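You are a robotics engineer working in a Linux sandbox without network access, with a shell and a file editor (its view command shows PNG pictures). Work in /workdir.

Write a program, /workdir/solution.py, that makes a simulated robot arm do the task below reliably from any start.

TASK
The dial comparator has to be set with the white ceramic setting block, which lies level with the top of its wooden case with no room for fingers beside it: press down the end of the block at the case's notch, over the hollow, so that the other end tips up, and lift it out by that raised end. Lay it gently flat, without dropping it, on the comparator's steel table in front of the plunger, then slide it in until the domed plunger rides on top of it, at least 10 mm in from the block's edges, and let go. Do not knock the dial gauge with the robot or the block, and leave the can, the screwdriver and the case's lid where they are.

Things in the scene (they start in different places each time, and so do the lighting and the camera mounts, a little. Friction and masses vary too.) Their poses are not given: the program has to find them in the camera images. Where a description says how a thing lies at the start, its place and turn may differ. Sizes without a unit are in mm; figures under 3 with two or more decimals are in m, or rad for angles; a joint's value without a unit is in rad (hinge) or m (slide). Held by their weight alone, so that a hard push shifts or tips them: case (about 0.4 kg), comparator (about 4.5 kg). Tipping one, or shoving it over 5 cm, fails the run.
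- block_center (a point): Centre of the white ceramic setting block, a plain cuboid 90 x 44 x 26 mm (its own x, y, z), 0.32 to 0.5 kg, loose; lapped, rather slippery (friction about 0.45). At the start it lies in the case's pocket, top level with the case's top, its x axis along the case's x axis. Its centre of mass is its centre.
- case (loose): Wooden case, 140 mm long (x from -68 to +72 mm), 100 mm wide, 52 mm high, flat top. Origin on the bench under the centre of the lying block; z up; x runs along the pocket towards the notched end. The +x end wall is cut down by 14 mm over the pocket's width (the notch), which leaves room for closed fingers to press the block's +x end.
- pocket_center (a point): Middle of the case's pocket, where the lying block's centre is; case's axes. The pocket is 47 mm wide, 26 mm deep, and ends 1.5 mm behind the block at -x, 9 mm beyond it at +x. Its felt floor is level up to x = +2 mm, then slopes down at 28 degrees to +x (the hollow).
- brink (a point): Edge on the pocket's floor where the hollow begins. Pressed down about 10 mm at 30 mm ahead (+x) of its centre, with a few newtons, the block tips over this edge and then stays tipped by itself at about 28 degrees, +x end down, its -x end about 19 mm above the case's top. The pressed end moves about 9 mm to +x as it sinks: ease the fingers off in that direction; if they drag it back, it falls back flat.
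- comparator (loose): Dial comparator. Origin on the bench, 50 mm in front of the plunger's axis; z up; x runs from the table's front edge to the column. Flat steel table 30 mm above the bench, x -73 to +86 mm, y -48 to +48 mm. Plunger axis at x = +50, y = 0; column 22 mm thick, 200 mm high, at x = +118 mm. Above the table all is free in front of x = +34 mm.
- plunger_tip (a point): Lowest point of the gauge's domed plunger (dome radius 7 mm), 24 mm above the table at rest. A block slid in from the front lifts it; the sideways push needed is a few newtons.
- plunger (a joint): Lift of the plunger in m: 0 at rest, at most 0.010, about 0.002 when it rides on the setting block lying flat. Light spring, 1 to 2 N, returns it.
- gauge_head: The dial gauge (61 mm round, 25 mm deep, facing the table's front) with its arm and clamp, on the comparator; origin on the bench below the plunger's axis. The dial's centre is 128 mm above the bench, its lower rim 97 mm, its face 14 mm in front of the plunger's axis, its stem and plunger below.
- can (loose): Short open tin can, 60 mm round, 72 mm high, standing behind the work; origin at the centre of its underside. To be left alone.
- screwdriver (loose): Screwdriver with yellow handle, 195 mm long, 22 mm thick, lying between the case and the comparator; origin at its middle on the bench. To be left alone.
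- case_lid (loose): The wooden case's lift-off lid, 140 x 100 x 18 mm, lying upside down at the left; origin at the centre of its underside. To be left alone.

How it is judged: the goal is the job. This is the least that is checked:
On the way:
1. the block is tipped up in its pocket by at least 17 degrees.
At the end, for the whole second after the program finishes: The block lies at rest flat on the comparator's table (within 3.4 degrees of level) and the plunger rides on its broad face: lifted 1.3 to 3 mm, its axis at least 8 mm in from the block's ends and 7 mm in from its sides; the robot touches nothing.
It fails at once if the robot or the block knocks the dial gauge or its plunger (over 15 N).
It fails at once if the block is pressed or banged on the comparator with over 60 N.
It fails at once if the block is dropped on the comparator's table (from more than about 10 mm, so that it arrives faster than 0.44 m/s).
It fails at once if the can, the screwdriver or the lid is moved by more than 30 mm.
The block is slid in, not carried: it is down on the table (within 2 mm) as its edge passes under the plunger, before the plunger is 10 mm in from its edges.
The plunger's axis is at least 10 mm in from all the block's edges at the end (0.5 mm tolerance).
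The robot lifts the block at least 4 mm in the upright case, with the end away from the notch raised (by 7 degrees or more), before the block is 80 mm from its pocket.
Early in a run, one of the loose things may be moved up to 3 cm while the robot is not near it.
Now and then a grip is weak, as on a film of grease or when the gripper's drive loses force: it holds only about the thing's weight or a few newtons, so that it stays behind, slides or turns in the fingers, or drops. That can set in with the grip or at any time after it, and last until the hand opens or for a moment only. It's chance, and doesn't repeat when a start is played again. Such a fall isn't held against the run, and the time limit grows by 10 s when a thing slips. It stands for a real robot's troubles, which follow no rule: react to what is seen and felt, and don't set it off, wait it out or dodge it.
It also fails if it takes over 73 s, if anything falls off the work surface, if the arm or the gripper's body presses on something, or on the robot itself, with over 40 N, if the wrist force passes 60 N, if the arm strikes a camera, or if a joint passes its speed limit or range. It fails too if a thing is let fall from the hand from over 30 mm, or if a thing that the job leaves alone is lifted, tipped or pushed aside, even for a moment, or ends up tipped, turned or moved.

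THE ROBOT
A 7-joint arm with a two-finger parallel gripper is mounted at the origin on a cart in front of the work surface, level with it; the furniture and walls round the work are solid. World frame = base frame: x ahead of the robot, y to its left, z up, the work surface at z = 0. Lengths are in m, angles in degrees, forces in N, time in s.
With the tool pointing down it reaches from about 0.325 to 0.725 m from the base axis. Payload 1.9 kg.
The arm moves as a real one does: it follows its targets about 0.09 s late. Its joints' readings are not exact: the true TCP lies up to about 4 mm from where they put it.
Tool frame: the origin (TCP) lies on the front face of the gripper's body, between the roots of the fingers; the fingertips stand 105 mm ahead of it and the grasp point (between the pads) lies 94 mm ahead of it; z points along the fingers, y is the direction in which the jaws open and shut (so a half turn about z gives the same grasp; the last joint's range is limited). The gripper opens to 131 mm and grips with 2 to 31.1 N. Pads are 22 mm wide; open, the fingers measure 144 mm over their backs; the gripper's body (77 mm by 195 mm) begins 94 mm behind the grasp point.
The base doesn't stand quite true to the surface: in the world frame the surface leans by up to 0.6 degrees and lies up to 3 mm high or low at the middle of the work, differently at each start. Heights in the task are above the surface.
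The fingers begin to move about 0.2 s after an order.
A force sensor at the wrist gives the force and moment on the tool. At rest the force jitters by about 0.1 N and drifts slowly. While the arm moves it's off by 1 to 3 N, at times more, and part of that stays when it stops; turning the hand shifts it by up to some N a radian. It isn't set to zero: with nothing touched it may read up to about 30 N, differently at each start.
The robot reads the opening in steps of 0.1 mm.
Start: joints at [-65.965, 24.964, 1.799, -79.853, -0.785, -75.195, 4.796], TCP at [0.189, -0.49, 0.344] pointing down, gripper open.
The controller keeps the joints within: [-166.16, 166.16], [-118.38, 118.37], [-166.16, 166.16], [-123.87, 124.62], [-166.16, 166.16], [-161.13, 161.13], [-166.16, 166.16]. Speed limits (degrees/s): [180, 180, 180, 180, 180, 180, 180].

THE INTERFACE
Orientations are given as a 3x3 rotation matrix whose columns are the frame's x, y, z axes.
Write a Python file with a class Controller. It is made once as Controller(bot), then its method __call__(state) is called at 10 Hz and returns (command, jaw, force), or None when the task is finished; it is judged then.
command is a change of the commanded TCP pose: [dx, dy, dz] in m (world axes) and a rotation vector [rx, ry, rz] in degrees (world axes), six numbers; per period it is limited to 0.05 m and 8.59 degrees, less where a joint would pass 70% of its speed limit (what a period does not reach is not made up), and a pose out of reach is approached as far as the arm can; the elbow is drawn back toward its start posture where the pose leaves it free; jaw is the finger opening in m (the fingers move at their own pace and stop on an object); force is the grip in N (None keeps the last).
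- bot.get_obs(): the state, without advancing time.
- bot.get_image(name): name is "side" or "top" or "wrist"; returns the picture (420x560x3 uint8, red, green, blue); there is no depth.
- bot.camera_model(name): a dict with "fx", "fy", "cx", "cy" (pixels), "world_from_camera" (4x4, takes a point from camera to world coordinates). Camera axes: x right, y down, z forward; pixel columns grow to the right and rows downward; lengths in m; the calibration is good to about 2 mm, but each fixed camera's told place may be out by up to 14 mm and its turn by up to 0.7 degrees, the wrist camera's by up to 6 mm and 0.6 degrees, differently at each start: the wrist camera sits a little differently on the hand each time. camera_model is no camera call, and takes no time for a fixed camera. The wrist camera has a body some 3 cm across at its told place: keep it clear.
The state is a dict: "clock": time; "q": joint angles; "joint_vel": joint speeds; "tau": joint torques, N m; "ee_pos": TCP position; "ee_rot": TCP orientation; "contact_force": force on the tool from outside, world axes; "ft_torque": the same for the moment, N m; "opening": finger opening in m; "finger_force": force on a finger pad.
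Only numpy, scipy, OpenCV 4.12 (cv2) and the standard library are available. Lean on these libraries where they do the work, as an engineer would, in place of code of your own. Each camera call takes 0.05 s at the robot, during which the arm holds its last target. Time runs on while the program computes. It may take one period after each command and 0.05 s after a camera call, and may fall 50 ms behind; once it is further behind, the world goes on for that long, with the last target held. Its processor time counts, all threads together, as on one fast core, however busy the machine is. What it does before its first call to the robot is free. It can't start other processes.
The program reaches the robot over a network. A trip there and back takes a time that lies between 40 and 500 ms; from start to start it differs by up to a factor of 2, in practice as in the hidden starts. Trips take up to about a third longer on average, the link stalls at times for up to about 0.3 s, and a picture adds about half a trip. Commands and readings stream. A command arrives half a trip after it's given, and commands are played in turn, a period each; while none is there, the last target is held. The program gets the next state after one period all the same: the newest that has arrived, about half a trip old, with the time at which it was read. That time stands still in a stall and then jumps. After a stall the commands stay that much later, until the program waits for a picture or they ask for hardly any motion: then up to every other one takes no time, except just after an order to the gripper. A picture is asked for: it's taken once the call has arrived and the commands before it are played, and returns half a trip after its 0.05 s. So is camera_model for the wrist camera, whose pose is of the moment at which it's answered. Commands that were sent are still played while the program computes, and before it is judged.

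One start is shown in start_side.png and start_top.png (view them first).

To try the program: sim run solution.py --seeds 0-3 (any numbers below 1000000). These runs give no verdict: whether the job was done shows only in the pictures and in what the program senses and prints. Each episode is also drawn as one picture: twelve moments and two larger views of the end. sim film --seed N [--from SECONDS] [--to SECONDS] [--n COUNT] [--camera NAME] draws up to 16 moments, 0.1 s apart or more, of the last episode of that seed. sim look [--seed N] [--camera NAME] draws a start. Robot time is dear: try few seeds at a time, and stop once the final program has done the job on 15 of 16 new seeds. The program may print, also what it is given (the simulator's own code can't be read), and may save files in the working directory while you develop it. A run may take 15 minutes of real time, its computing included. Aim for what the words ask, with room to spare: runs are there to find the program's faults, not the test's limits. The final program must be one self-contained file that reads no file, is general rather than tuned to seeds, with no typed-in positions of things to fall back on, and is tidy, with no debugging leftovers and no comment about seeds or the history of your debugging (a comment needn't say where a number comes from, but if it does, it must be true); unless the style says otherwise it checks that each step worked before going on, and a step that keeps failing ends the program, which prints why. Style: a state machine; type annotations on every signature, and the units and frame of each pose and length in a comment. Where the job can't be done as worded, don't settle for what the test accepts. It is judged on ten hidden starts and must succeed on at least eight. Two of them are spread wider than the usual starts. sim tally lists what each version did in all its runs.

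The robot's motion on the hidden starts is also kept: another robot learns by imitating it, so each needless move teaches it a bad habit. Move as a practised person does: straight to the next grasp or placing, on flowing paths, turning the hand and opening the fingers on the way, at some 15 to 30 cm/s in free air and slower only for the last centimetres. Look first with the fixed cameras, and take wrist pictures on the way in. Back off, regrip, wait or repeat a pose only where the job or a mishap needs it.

View /workdir/start_side.png

View /workdir/start_top.png

```bash
cd /workdir; ls -la; sim --help; sim run --help; sim look --help; sim film --help; nproc; python3 -V
```

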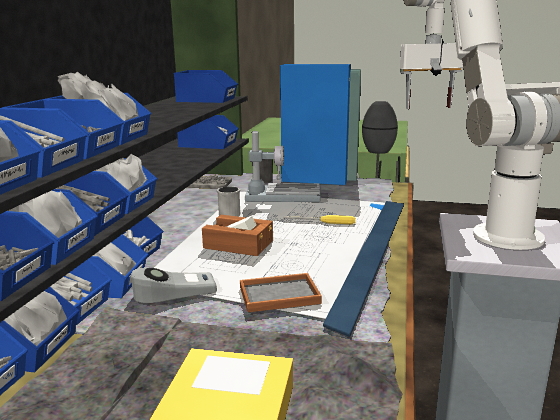

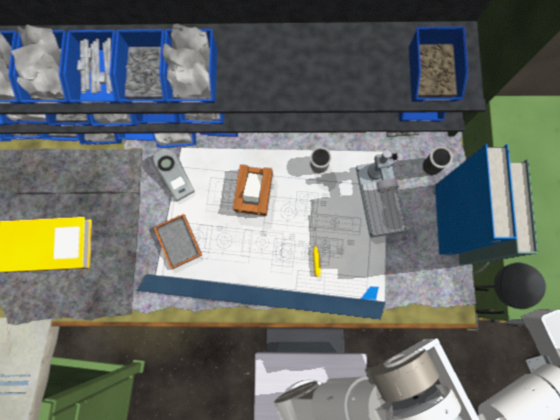

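```text
total 704
drwxr-xr-x  3 agent agent   4096 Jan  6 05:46 .
drwxr-xr-x 23 root  root    4096 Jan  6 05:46 ..
drwxr-xr-x  2 agent agent   4096 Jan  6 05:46 pics
-rw-r--r--  1 agent agent 365446 Jan  1  1970 start_side.png
-rw-r--r--  1 agent agent 338111 Jan  1  1970 start_top.png
usage: sim [-h] {run,look,film,tally} ...

positional arguments:
  {run,look,film,tally}

options:
  -h, --help            show this help message and exit
usage: sim run [-h] [--seeds SEEDS] [--film] program

positional arguments:
  program

options:
  -h, --help     show this help message and exit
  --seeds SEEDS
  --film
usage: sim look [-h] [--seed SEED] [--camera CAMERA]

options:
  -h, --help       show this help message and exit
  --seed SEED
  --camera CAMERA
usage: sim film [-h] [--seed SEED] [--from START] [--to STOP] [--n N]
                [--camera CAMERA]

options:
  -h, --help       show this help message and exit
  --seed SEED
  --from START
  --to STOP
  --n N
  --camera CAMERA
4
Python 3.13.15
```

```bash
cd /workdir; for s in 0 1 2 3; do for c in top side wrist; do sim look --seed $s --camera $c; done; done; ls pics; sim tally; python3 -c "import cv2,scipy,numpy;print(cv2.__version__,scipy.__version__,numpy.__version__)"; pip list 2>/dev/null
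```

```text
picture: /workdir/pics/look_1.png
picture: /workdir/pics/look_2.png
picture: /workdir/pics/look_3.png
picture: /workdir/pics/look_4.png
picture: /workdir/pics/look_5.png
picture: /workdir/pics/look_6.png
picture: /workdir/pics/look_7.png
picture: /workdir/pics/look_8.png
picture: /workdir/pics/look_9.png
picture: /workdir/pics/look_10.png
picture: /workdir/pics/look_11.png
picture: /workdir/pics/look_12.png
look_1.png
look_10.png
look_11.png
look_12.png
look_2.png
look_3.png
look_4.png
look_5.png
look_6.png
look_7.png
look_8.png
look_9.png
no runs yet
4.12.0 1.16.1 2.3.5
```

```bash
cd /workdir; python3 -c "
import cv2,numpy as np
im=[cv2.imread(f'pics/look_{i}.png') for i in range(1,13)]
print([i.shape for i in im])
cv2.imwrite('m.png',np.vstack([np.hstack(im[3*k:3*k+3]) for k in range(4)]))"
```

View /workdir/m.png

```text
[(420, 560, 3), (420, 560, 3), (420, 560, 3), (420, 560, 3), (420, 560, 3), (420, 560, 3), (420, 560, 3), (420, 560, 3), (420, 560, 3), (420, 560, 3), (420, 560, 3), (420, 560, 3)]
```

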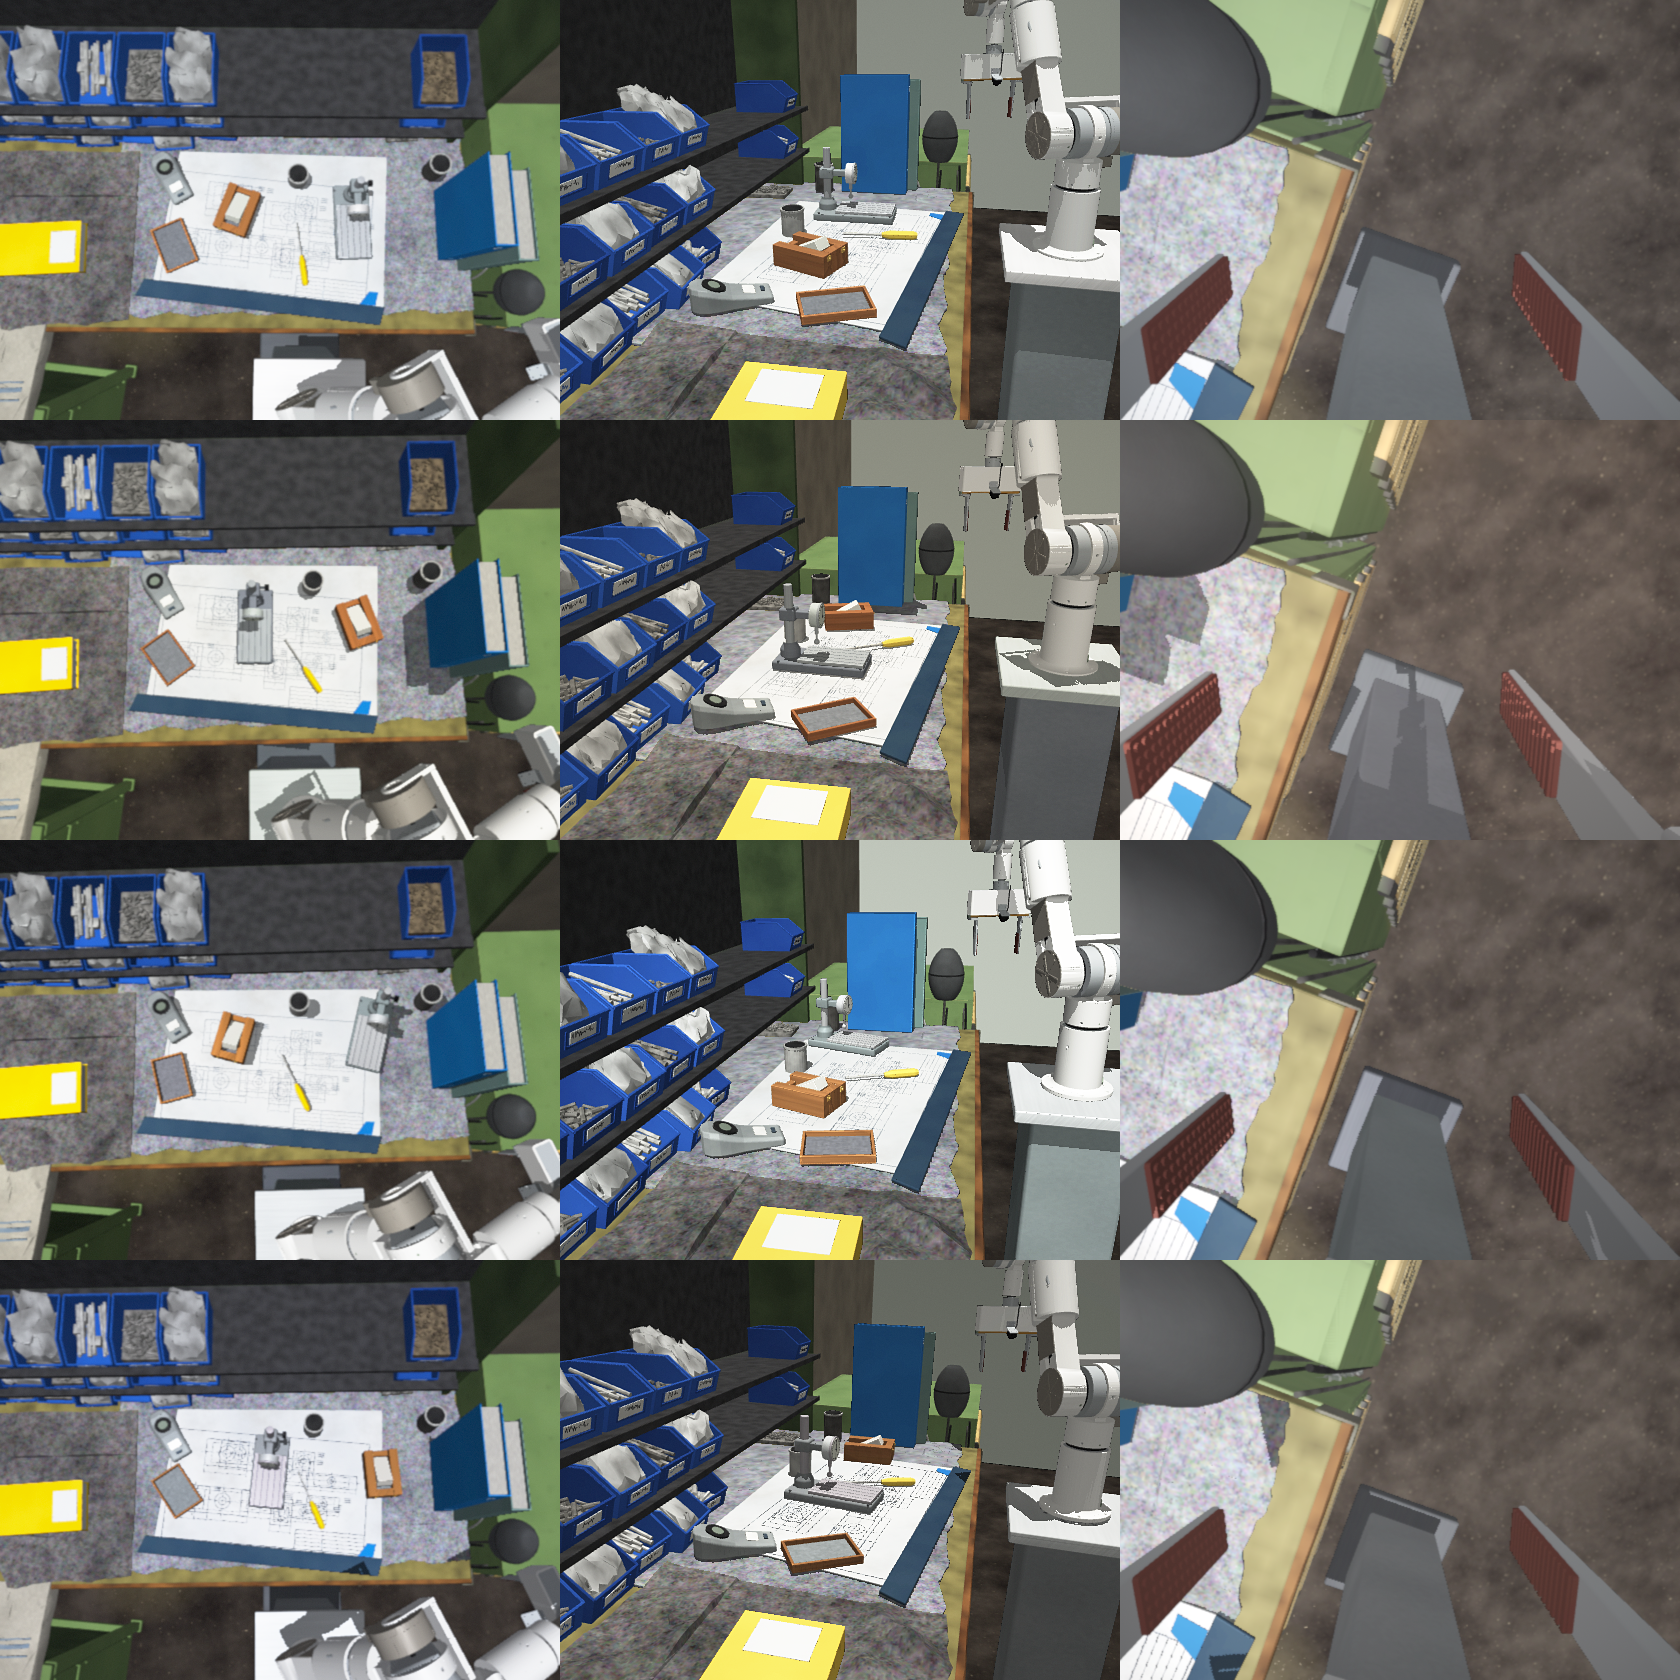

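```bash
cd /workdir; python3 -c "
import cv2,numpy as np
def c(f,x,y,r=50):
    return cv2.resize(cv2.imread(f)[y-r:y+r,x-r:x+r],None,fx=5,fy=5,interpolation=cv2.INTER_CUBIC)
a=np.hstack([c('start_side.png',238,235),c('pics/look_2.png',250,255),c('pics/look_8.png',250,255)])
b=np.hstack([c('start_top.png',253,190),c('pics/look_1.png',238,210),c('pics/look_7.png',236,198)])
cv2.imwrite('m.png',np.vstack([a,b]))"
```

View /workdir/m.png

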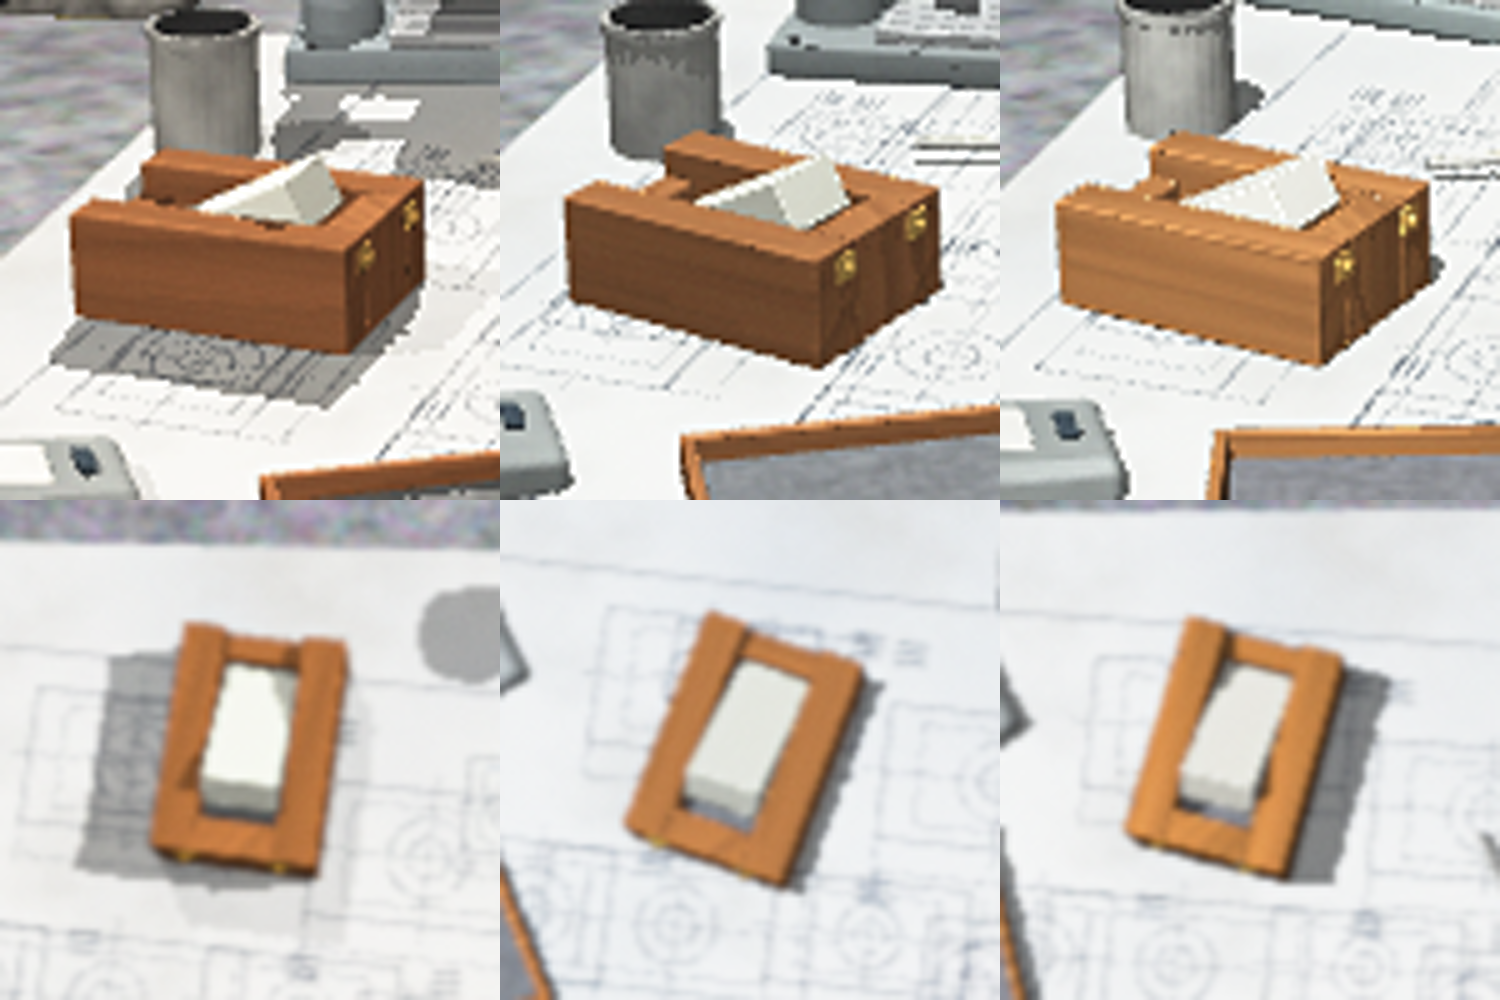

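```bash
cd /workdir; mkdir -p looks data; for s in $(seq 0 23); do for c in top side; do f=$(sim look --seed $s --camera $c | awk '{print $2}'); mv $f looks/${c}_$s.png; done; done; python3 -c "
import cv2,numpy as np
im=[cv2.imread(f'looks/side_{i}.png')[130:330,150:400] for i in range(24)]
cv2.imwrite('m.png',cv2.resize(np.vstack([np.hstack(im[6*k:6*k+6]) for k in range(4)]),None,fx=1.3,fy=1.3))
im=[cv2.imread(f'looks/top_{i}.png')[120:320,130:450] for i in range(24)]
cv2.imwrite('m2.png',np.vstack([np.hstack(im[6*k:6*k+6]) for k in range(4)]))"; sim tally
```

View /workdir/m.png

View /workdir/m2.png

```text
no runs yet
```

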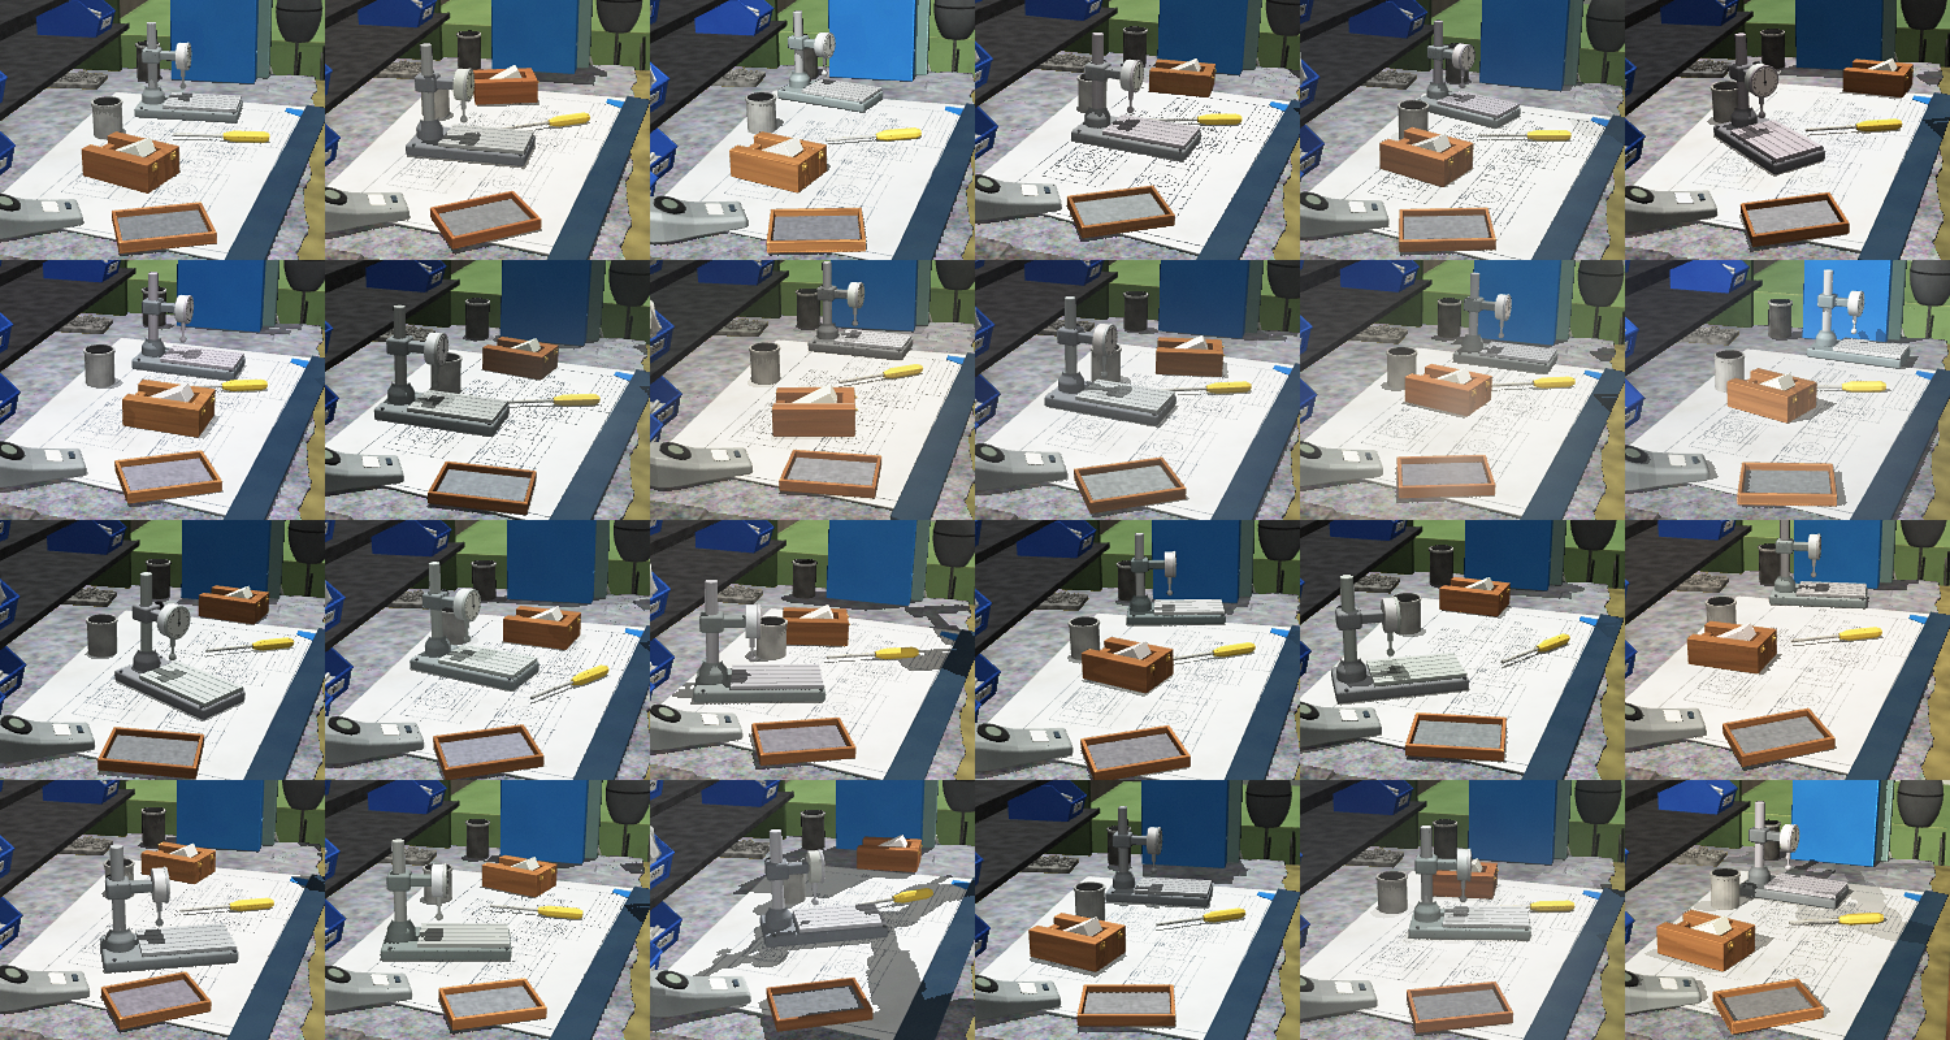

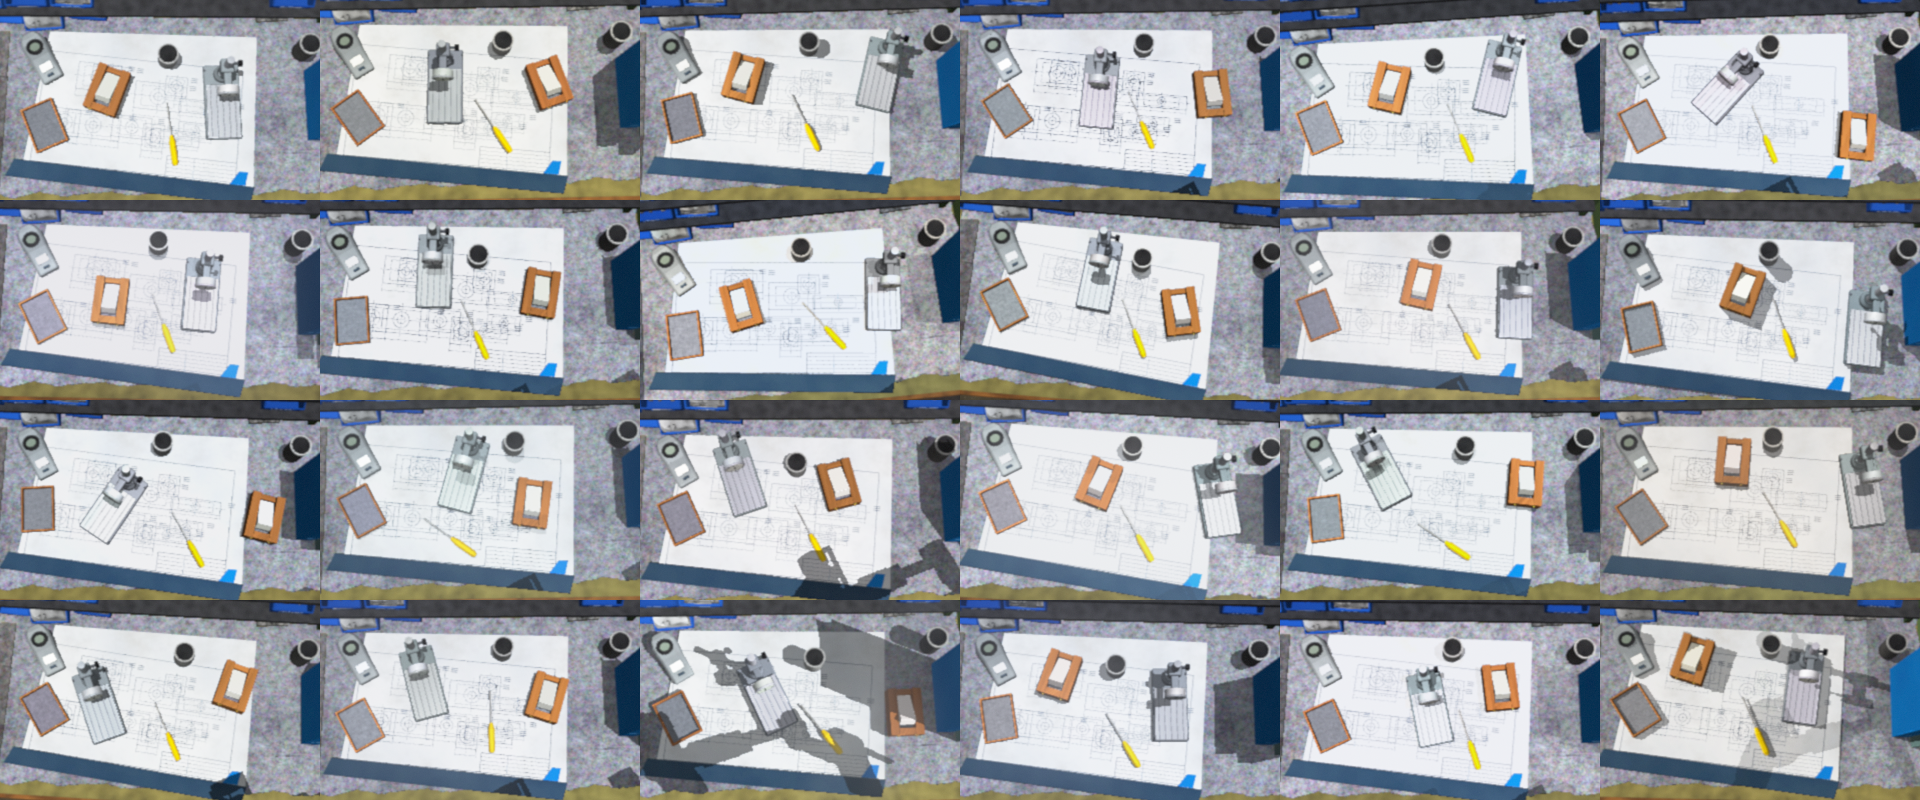

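```bash
cd /workdir; cat > probe.py <<'E'
import numpy as np, cv2, pickle
np.set_printoptions(precision=4,suppress=True)
class Controller:
    def __init__(s,bot):
        s.bot=bot; s.n=0
    def __call__(s,st):
        s.n+=1
        if s.n==1:
            print(st)
            d={}
            for c in ('top','side','wrist'):
                im=s.bot.get_image(c); print(s.bot.get_obs()['clock']); m=s.bot.camera_model(c); print(c,m,s.bot.get_obs()['clock'])
                cv2.imwrite(f'data/p0_{c}.png',im[...,::-1]); d[c]=m
            T=np.eye(4);T[:3,:3]=st['ee_rot'];T[:3,3]=st['ee_pos']
            print(np.linalg.inv(T)@np.array(m['world_from_camera']))
            pickle.dump(d,open('data/p0.pkl','wb'))
        print(st['clock'],st['opening'],st['contact_force'])
        if s.n>20:
            cv2.imwrite(f'data/p0_side2.png',s.bot.get_image('side')[...,::-1])
            return None
        return np.zeros(6),0.0,None
E
sim run probe.py --seeds 0
```

```text
seed 0: ran (3.84 s)
  peaks (forces smoothed over 0.04 s; joint_speed as a share of its limit): {'wrist_N': 0.13, 'joint_speed': 0.0}
  printed:
    {'clock': 0.0, 'q': array([-65.962 ,  25.4831,   1.8784, -79.8619,  -0.676 , -75.2027,
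             4.7972]), 'joint_vel': array([-0.1683, -0.2566, -0.1801,  0.2247, -0.0865,  0.2206,  0.0144]), 'tau': array([ -0.0819, -24.161 ,  -1.6464,   9.7383,  -0.6513,   0.0364,
             0.006 ]), 'ee_pos': array([ 0.1899, -0.49  ,  0.3386]), 'ee_rot': array([[ 0.3602, -0.9329, -0.0016],
           [-0.9328, -0.3602,  0.0096],
           [-0.0095, -0.0019, -1.    ]]), 'contact_force': array([  9.2464,  18.1227, -30.3778]), 'ft_torque': array([ 0.5839, -0.0258,  0.1608]), 'finger_force': 0.0, 'opening': 0.13123600000000002}
    0.0917
    top {'fx': 450.4971329214316, 'fy': 450.4971329214316, 'cx': 283.87457292425734, 'cy': 208.6508079029108, 'world_from_camera': array([[-0.0031, -0.9815,  0.1917,  0.3317],
           [-1.    ,  0.0038,  0.0031,  0.0704],
           [-0.0038, -0.1917, -0.9815,  1.3589],
           [ 0.    ,  0.    ,  0.    ,  1.    ]])} 0.0917
    0.2167
    side {'fx': 525.937983902315, 'fy': 525.937983902315, 'cx': 275.4371522913755, 'cy': 211.58049637249982, 'world_from_camera': array([[-0.9697, -0.0718,  0.2336,  0.2505],
           [-0.2442,  0.324 , -0.914 ,  1.2679],
           [-0.0101, -0.9433, -0.3317,  0.4976],
           [ 0.    ,  0.    ,  0.    ,  1.    ]])} 0.2167
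    0.3583
    wrist {'fx': 403.85687180452067, 'fy': 403.85687180452067, 'cx': 277.0252964946162, 'cy': 208.25380801286911, 'world_from_camera': array([[-0.933 , -0.3483, -0.0903,  0.2041],
           [-0.3598,  0.9016,  0.2402, -0.5635],
           [-0.0022,  0.2566, -0.9665,  0.4114],
           [ 0.    ,  0.    ,  0.    ,  1.    ]])} 0.4083
    [[-0.0004 -0.9689 -0.2474  0.073 ]
     [ 1.     -0.0003 -0.0004  0.0132]
     [ 0.0003 -0.2474  0.9689 -0.0735]
     [ 0.      0.      0.      1.    ]]
    0.0 0.13123600000000002 [  9.2464  18.1227 -30.3778]
    0.5083 0.13123600000000002 [  9.1686  18.038  -30.4524]
    0.6083 0.13123600000000002 [  9.1252  18.0467 -30.2852]
    0.7083 0.12524100000000002 [  9.0615  17.9187 -30.3511]
    0.8083 0.10616600000000001 [  9.1446  17.9414 -30.3981]
    0.9083 0.08502 [  9.2426  17.963  -30.3927]
    1.0083 0.063547 [  9.3098  18.0529 -30.4525]
    1.1083 0.042074 [  9.2851  18.0346 -30.3746]
    1.2083 0.020492 [  9.2701  18.0467 -30.4302]
    1.3083 0.003379 [  9.1839  18.0629 -30.3239]
    1.4083 0.000436 [  9.341   18.1084 -30.3801]
    1.5083 0.000436 [  9.3544  18.0848 -30.4286]
    1.6083 0.000436 [  9.2932  18.1176 -30.3111]
    1.7083 0.000436 [  9.3241  18.066  -30.3304]
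    1.8083 0.000436 [  9.2996  18.0989 -30.3944]
    1.9 0.000436 [  9.343   18.1297 -30.3703]
    2.0083 0.000436 [  9.3416  18.0564 -30.3299]
    2.1083 0.000436 [  9.2548  18.069  -30.3797]
    2.2083 0.000436 [  9.168   18.0998 -30.3893]
    2.3083 0.000436 [  9.2851  18.1159 -30.4096]
    2.4083 0.000436 [  9.3524  18.0808 -30.451 ]
seed 0 drawn, picture: /workdir/pics/film_1_0.png
1 run
```

View /workdir/pics/film_1_0.png

View /workdir/data/p0_side.png

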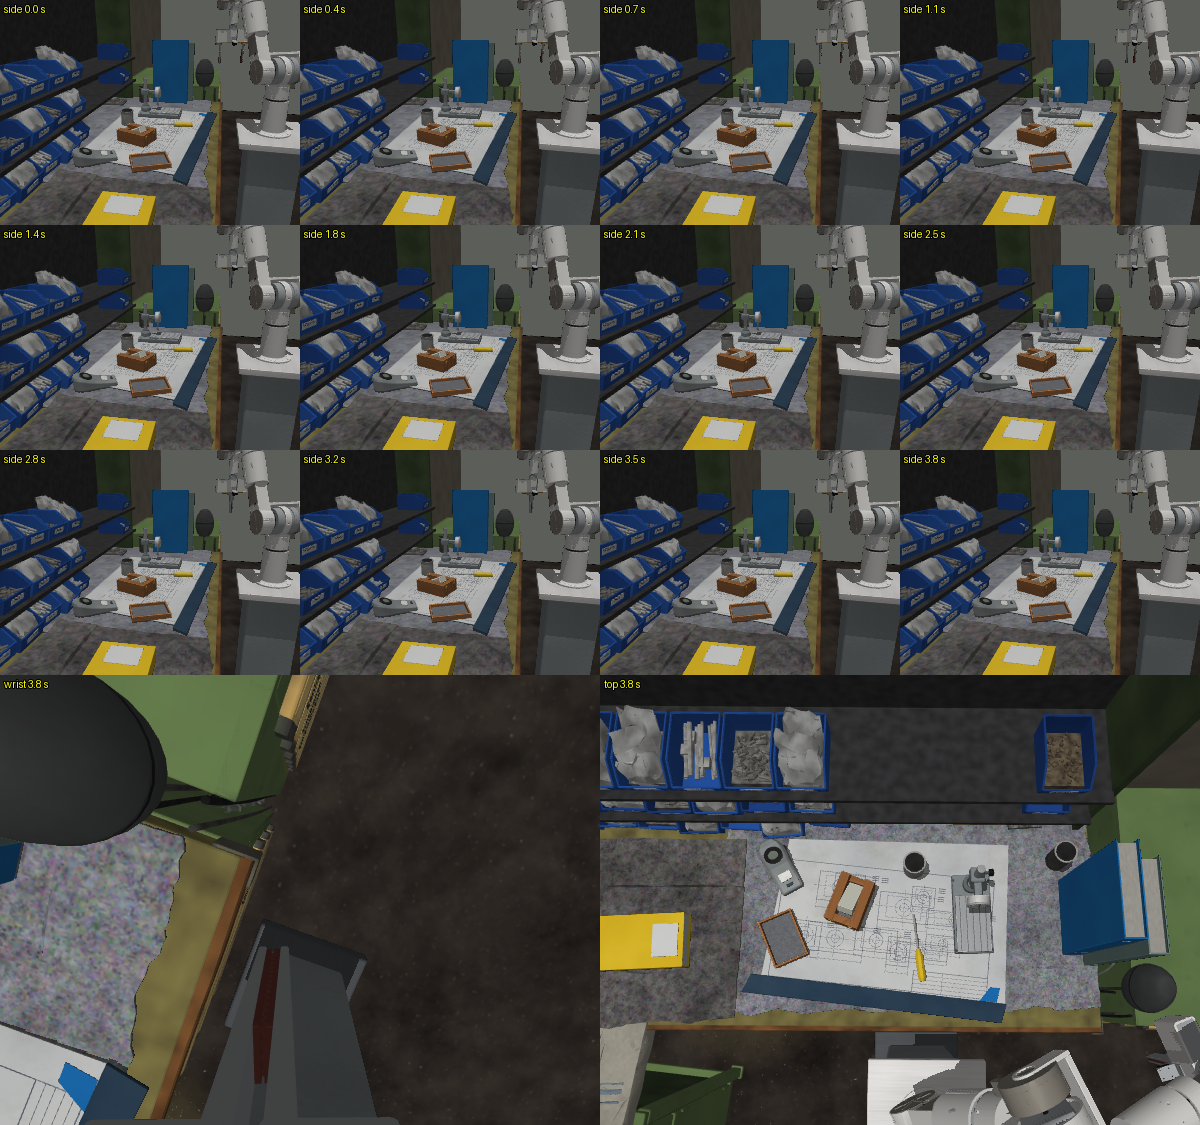

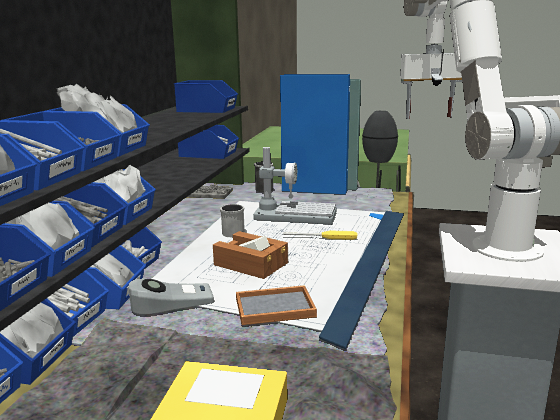

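```bash
cd /workdir; cat > geo.py <<'E'
import numpy as np,pickle
np.set_printoptions(precision=3,suppress=True)
d=pickle.load(open('data/p0.pkl','rb'))
def ray(m,u,v):
    T=m['world_from_camera'];return T[:3,3],T[:3,:3]@np.array([(u-m['cx'])/m['fx'],(v-m['cy'])/m['fy'],1])
def onz(m,u,v,z):
    o,r=ray(m,u,v);return o+r*(z-o[2])/r[2]
def tri(*a):
    A=np.zeros((3,3));b=np.zeros(3)
    for m,u,v in a:
        o,r=ray(m,u,v);r=r/np.linalg.norm(r);P=np.eye(3)-np.outer(r,r);A+=P;b+=P@o
    return np.linalg.solve(A,b)
if __name__=='__main__':
    t,s=d['top'],d['side']
    print('case',onz(t,238,210,.052),'comp',onz(t,354,228,.03),onz(t,354,257,.03))
    print('binder base',onz(t,436,186,0),onz(t,438,252,0),onz(s,281,191,0),onz(s,346,193,0))
    print('binder top',tri((t,484,155),(s,281,75)),tri((t,496,248),(s,349,74)))
    print('egg',tri((t,519,293),(s,380,138)))
    print('shelf',tri((t,474,120),(s,248,108)),tri((t,462,138),(s,248,148)))
    print('can',onz(t,299,175,.072),'lid',onz(t,175,245,.018),'sd',onz(t,304,270,.01))
    for p in [(130,320),(470,330),(470,135),(130,135)]: print(onz(t,*p,0))
E
python3 geo.py
```

```text
case [0.583 0.21  0.052] comp [ 0.532 -0.134  0.03 ] [ 0.446 -0.131  0.03 ]
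binder base [ 0.667 -0.397  0.   ] [ 0.462 -0.389  0.   ] [ 0.632 -0.3    0.   ] [ 0.427 -0.323  0.   ]
binder top [ 0.653 -0.392  0.354] [ 0.437 -0.397  0.358]
egg [ 0.341 -0.552  0.133]
shelf [ 0.779 -0.425  0.244] [ 0.786 -0.448  0.101]
can [0.684 0.03  0.072] lid [0.484 0.4   0.018] sd [0.409 0.015 0.01 ]
[0.266 0.527 0.   ]
[ 0.235 -0.467  0.   ]
[ 0.833 -0.516  0.   ]
[0.838 0.563 0.   ]
```

```bash
cd /workdir; cat > pb.py <<'E'
import numpy as np, cv2, pickle
from scipy.spatial.transform import Rotation as Ro
np.set_printoptions(precision=4,suppress=True,linewidth=160)
def hand(yaw,tilt=0):
    return (Ro.from_euler('z',yaw,degrees=True)*Ro.from_euler('y',-tilt,degrees=True)).as_matrix()@np.diag([1.,-1,-1])
class Controller:
    def __init__(s,bot):
        s.bot=bot; s.g=None; s.log=[]; s.pics=[]; s.jaw=.131; s.f=None
    def __call__(s,st):
        s.st=st
        if s.g is None:
            s.p=st['ee_pos'].copy(); s.R=st['ee_rot'].copy(); s.g=s.script()
        s.log.append(dict(st,cp=s.p.copy(),cR=s.R.copy()))
        c=next(s.g,None)
        if c is None:
            pickle.dump((s.log,s.pics),open(f'data/{TAG}.pkl','wb')); return None
        return c,s.jaw,s.f
    def step(s,p,R):
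        c=np.r_[p-s.p,Ro.from_matrix(R@s.R.T).as_rotvec(degrees=True)]; s.p=p; s.R=R; return c
    def move(s,tip,R,v=.2,w=1):
        p0=s.p+s.R[:,2]*.105;R0=s.R;rv=Ro.from_matrix(R@R0.T).as_rotvec();tip=np.array(tip)
        n=int(max(np.linalg.norm(tip-p0)/v,np.linalg.norm(rv)/w,.2)*15)+1
        for i in range(1,n+1):
            u=i/n;u=u*u*(3-2*u);Rr=Ro.from_rotvec(rv*u).as_matrix()@R0
            yield s.step(p0+(tip-p0)*u-Rr[:,2]*.105,Rr)
    def wait(s,n):
        for i in range(n): yield np.zeros(6)
    def pic(s,c='wrist'):
        im=s.bot.get_image(c);o=s.bot.get_obs();m=s.bot.camera_model(c)
        cv2.imwrite(f'data/{TAG}_{len(s.pics)}.png',im[...,::-1]);s.pics.append((c,im,m,o))
        print(len(s.pics)-1,c,o['clock'],o['q'],o['ee_pos']-s.p,o['contact_force'])
E
cat pb.py > probe.py; cat >> probe.py <<'E'
    def script(s):
        s.pic('top');s.pic('side');s.pic()
        yield from s.move([.33,-.25,.24],hand(-20))
        for tip,R in [([.46,-.13,.2],hand(0)),([.47,-.13,.12],hand(0,28)),([.46,-.13,.06],hand(0,28)),([.42,-.13,.06],hand(0,28)),([.42,-.13,.13],hand(25,28)),([.45,.05,.2],hand(0,10)),([.56,.22,.2],hand(-20)),([.56,.22,.14],hand(-20)),([.56,.22,.095],hand(-20))]:
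            yield from s.move(tip,R); yield from s.wait(3); s.pic()
        s.jaw=.07
        yield from s.wait(8); s.pic(); s.pic('side'); s.pic('top')
        s.jaw=0
        yield from s.wait(8); s.pic()
TAG='a0'
E
sim run probe.py --seeds 0; python3 -c "
import cv2,numpy as np
im=[cv2.imread(f'data/a0_{i}.png') for i in [3,4,5,6,7,8,9,10,11,12,13,15]]
cv2.imwrite('m.png',np.vstack([np.hstack(im[3*k:3*k+3]) for k in range(4)]))"
```

View /workdir/m.png

```text
seed 0: ran (17.95 s)
  peaks (forces smoothed over 0.04 s; joint_speed as a share of its limit): {'wrist_N': 0.9, 'joint_speed': 0.57}
  printed:
    0 top 0.0917 [-65.9616  25.4763   1.8741 -79.8594  -0.6797 -75.2007   4.7963] [-0.     -0.      0.0001] [  9.1712  18.0333 -30.1755]
    1 side 0.2167 [-65.9629  25.4743   1.8736 -79.8564  -0.6804 -75.2001   4.7962] [-0.     -0.      0.0001] [  9.1189  18.2056 -30.2935]
    2 wrist 0.3583 [-65.962   25.4802   1.8759 -79.8525  -0.6784 -75.1992   4.7956] [ 0.     -0.0001  0.0001] [  9.1179  18.0765 -30.2295]
    3 wrist 4.325 [-19.4209  18.2396  10.7317 -95.2692  -3.699  -66.2614  -7.693 ] [-0.0013 -0.0002  0.0051] [  8.0647  17.8352 -30.4569]
    4 wrist 5.5833 [ -20.0993   13.6601    3.6125 -123.3452   24.6536  -16.9512  -38.7535] [-0.0012  0.0002  0.0054] [  8.3371  17.7151 -30.6037]
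    5 wrist 6.55 [ -18.8986   22.4389   -1.795  -123.6448   56.4078  -12.2266  -73.7303] [-0.0007  0.0002  0.0048] [  8.2579  17.5896 -30.7198]
    6 wrist 7.4 [  -3.8411   26.6823  -26.8434 -123.7815   79.4603  -23.8527  -98.1509] [-0.001   0.0001  0.0052] [  8.5233  17.7695 -30.618 ]
    7 wrist 8.5667 [  -7.1894   22.5877  -30.5652 -113.1023   54.5442  -45.3951  -98.5192] [-0.0011  0.0002  0.0049] [  8.3701  17.2894 -30.8483]
    8 wrist 10.5333 [ 45.0447  24.4249 -42.4593 -98.1831  18.5842 -53.907   -2.9678] [-0.0014  0.0001  0.0051] [  8.2842  17.6433 -30.3929]
    9 wrist 12.5917 [ 33.3588  41.2133 -16.3877 -62.1516  10.5194 -77.6863  38.7322] [-0.0012 -0.0001  0.005 ] [  8.3442  18.1709 -30.4626]
    10 wrist 13.5417 [ 31.1654  42.1861 -11.0372 -69.0978   7.4245 -69.0584  40.3691] [-0.0011 -0.      0.0051] [  8.0701  18.1107 -30.3327]
    11 wrist 14.4083 [ 29.4261  43.7796  -7.4721 -73.2167   5.2767 -63.0151  41.6939] [-0.0011  0.      0.005 ] [  8.4128  17.9516 -30.251 ]
    12 wrist 15.3667 [ 27.8334  42.9523  -4.5101 -74.0908   2.9402 -62.7597  43.2465] [-0.0012  0.      0.005 ] [  8.342   17.9103 -30.4077]
    13 side 15.5167 [ 27.8022  42.9382  -4.4476 -74.1084   2.8864 -62.7544  43.2846] [-0.0012  0.      0.005 ] [  8.171   17.8277 -30.3498]
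    14 top 15.6333 [ 27.7998  42.9379  -4.4467 -74.1082   2.8821 -62.7559  43.2857] [-0.0012  0.      0.005 ] [  8.4397  17.8493 -30.3762]
    15 wrist 16.5833 [ 26.6027  42.3767  -2.2889 -74.7385   1.2144 -62.6     44.4099] [-0.0012 -0.      0.005 ] [  8.3274  17.9843 -30.3913]
seed 0 drawn, picture: /workdir/pics/film_2_0.png
1 run
```

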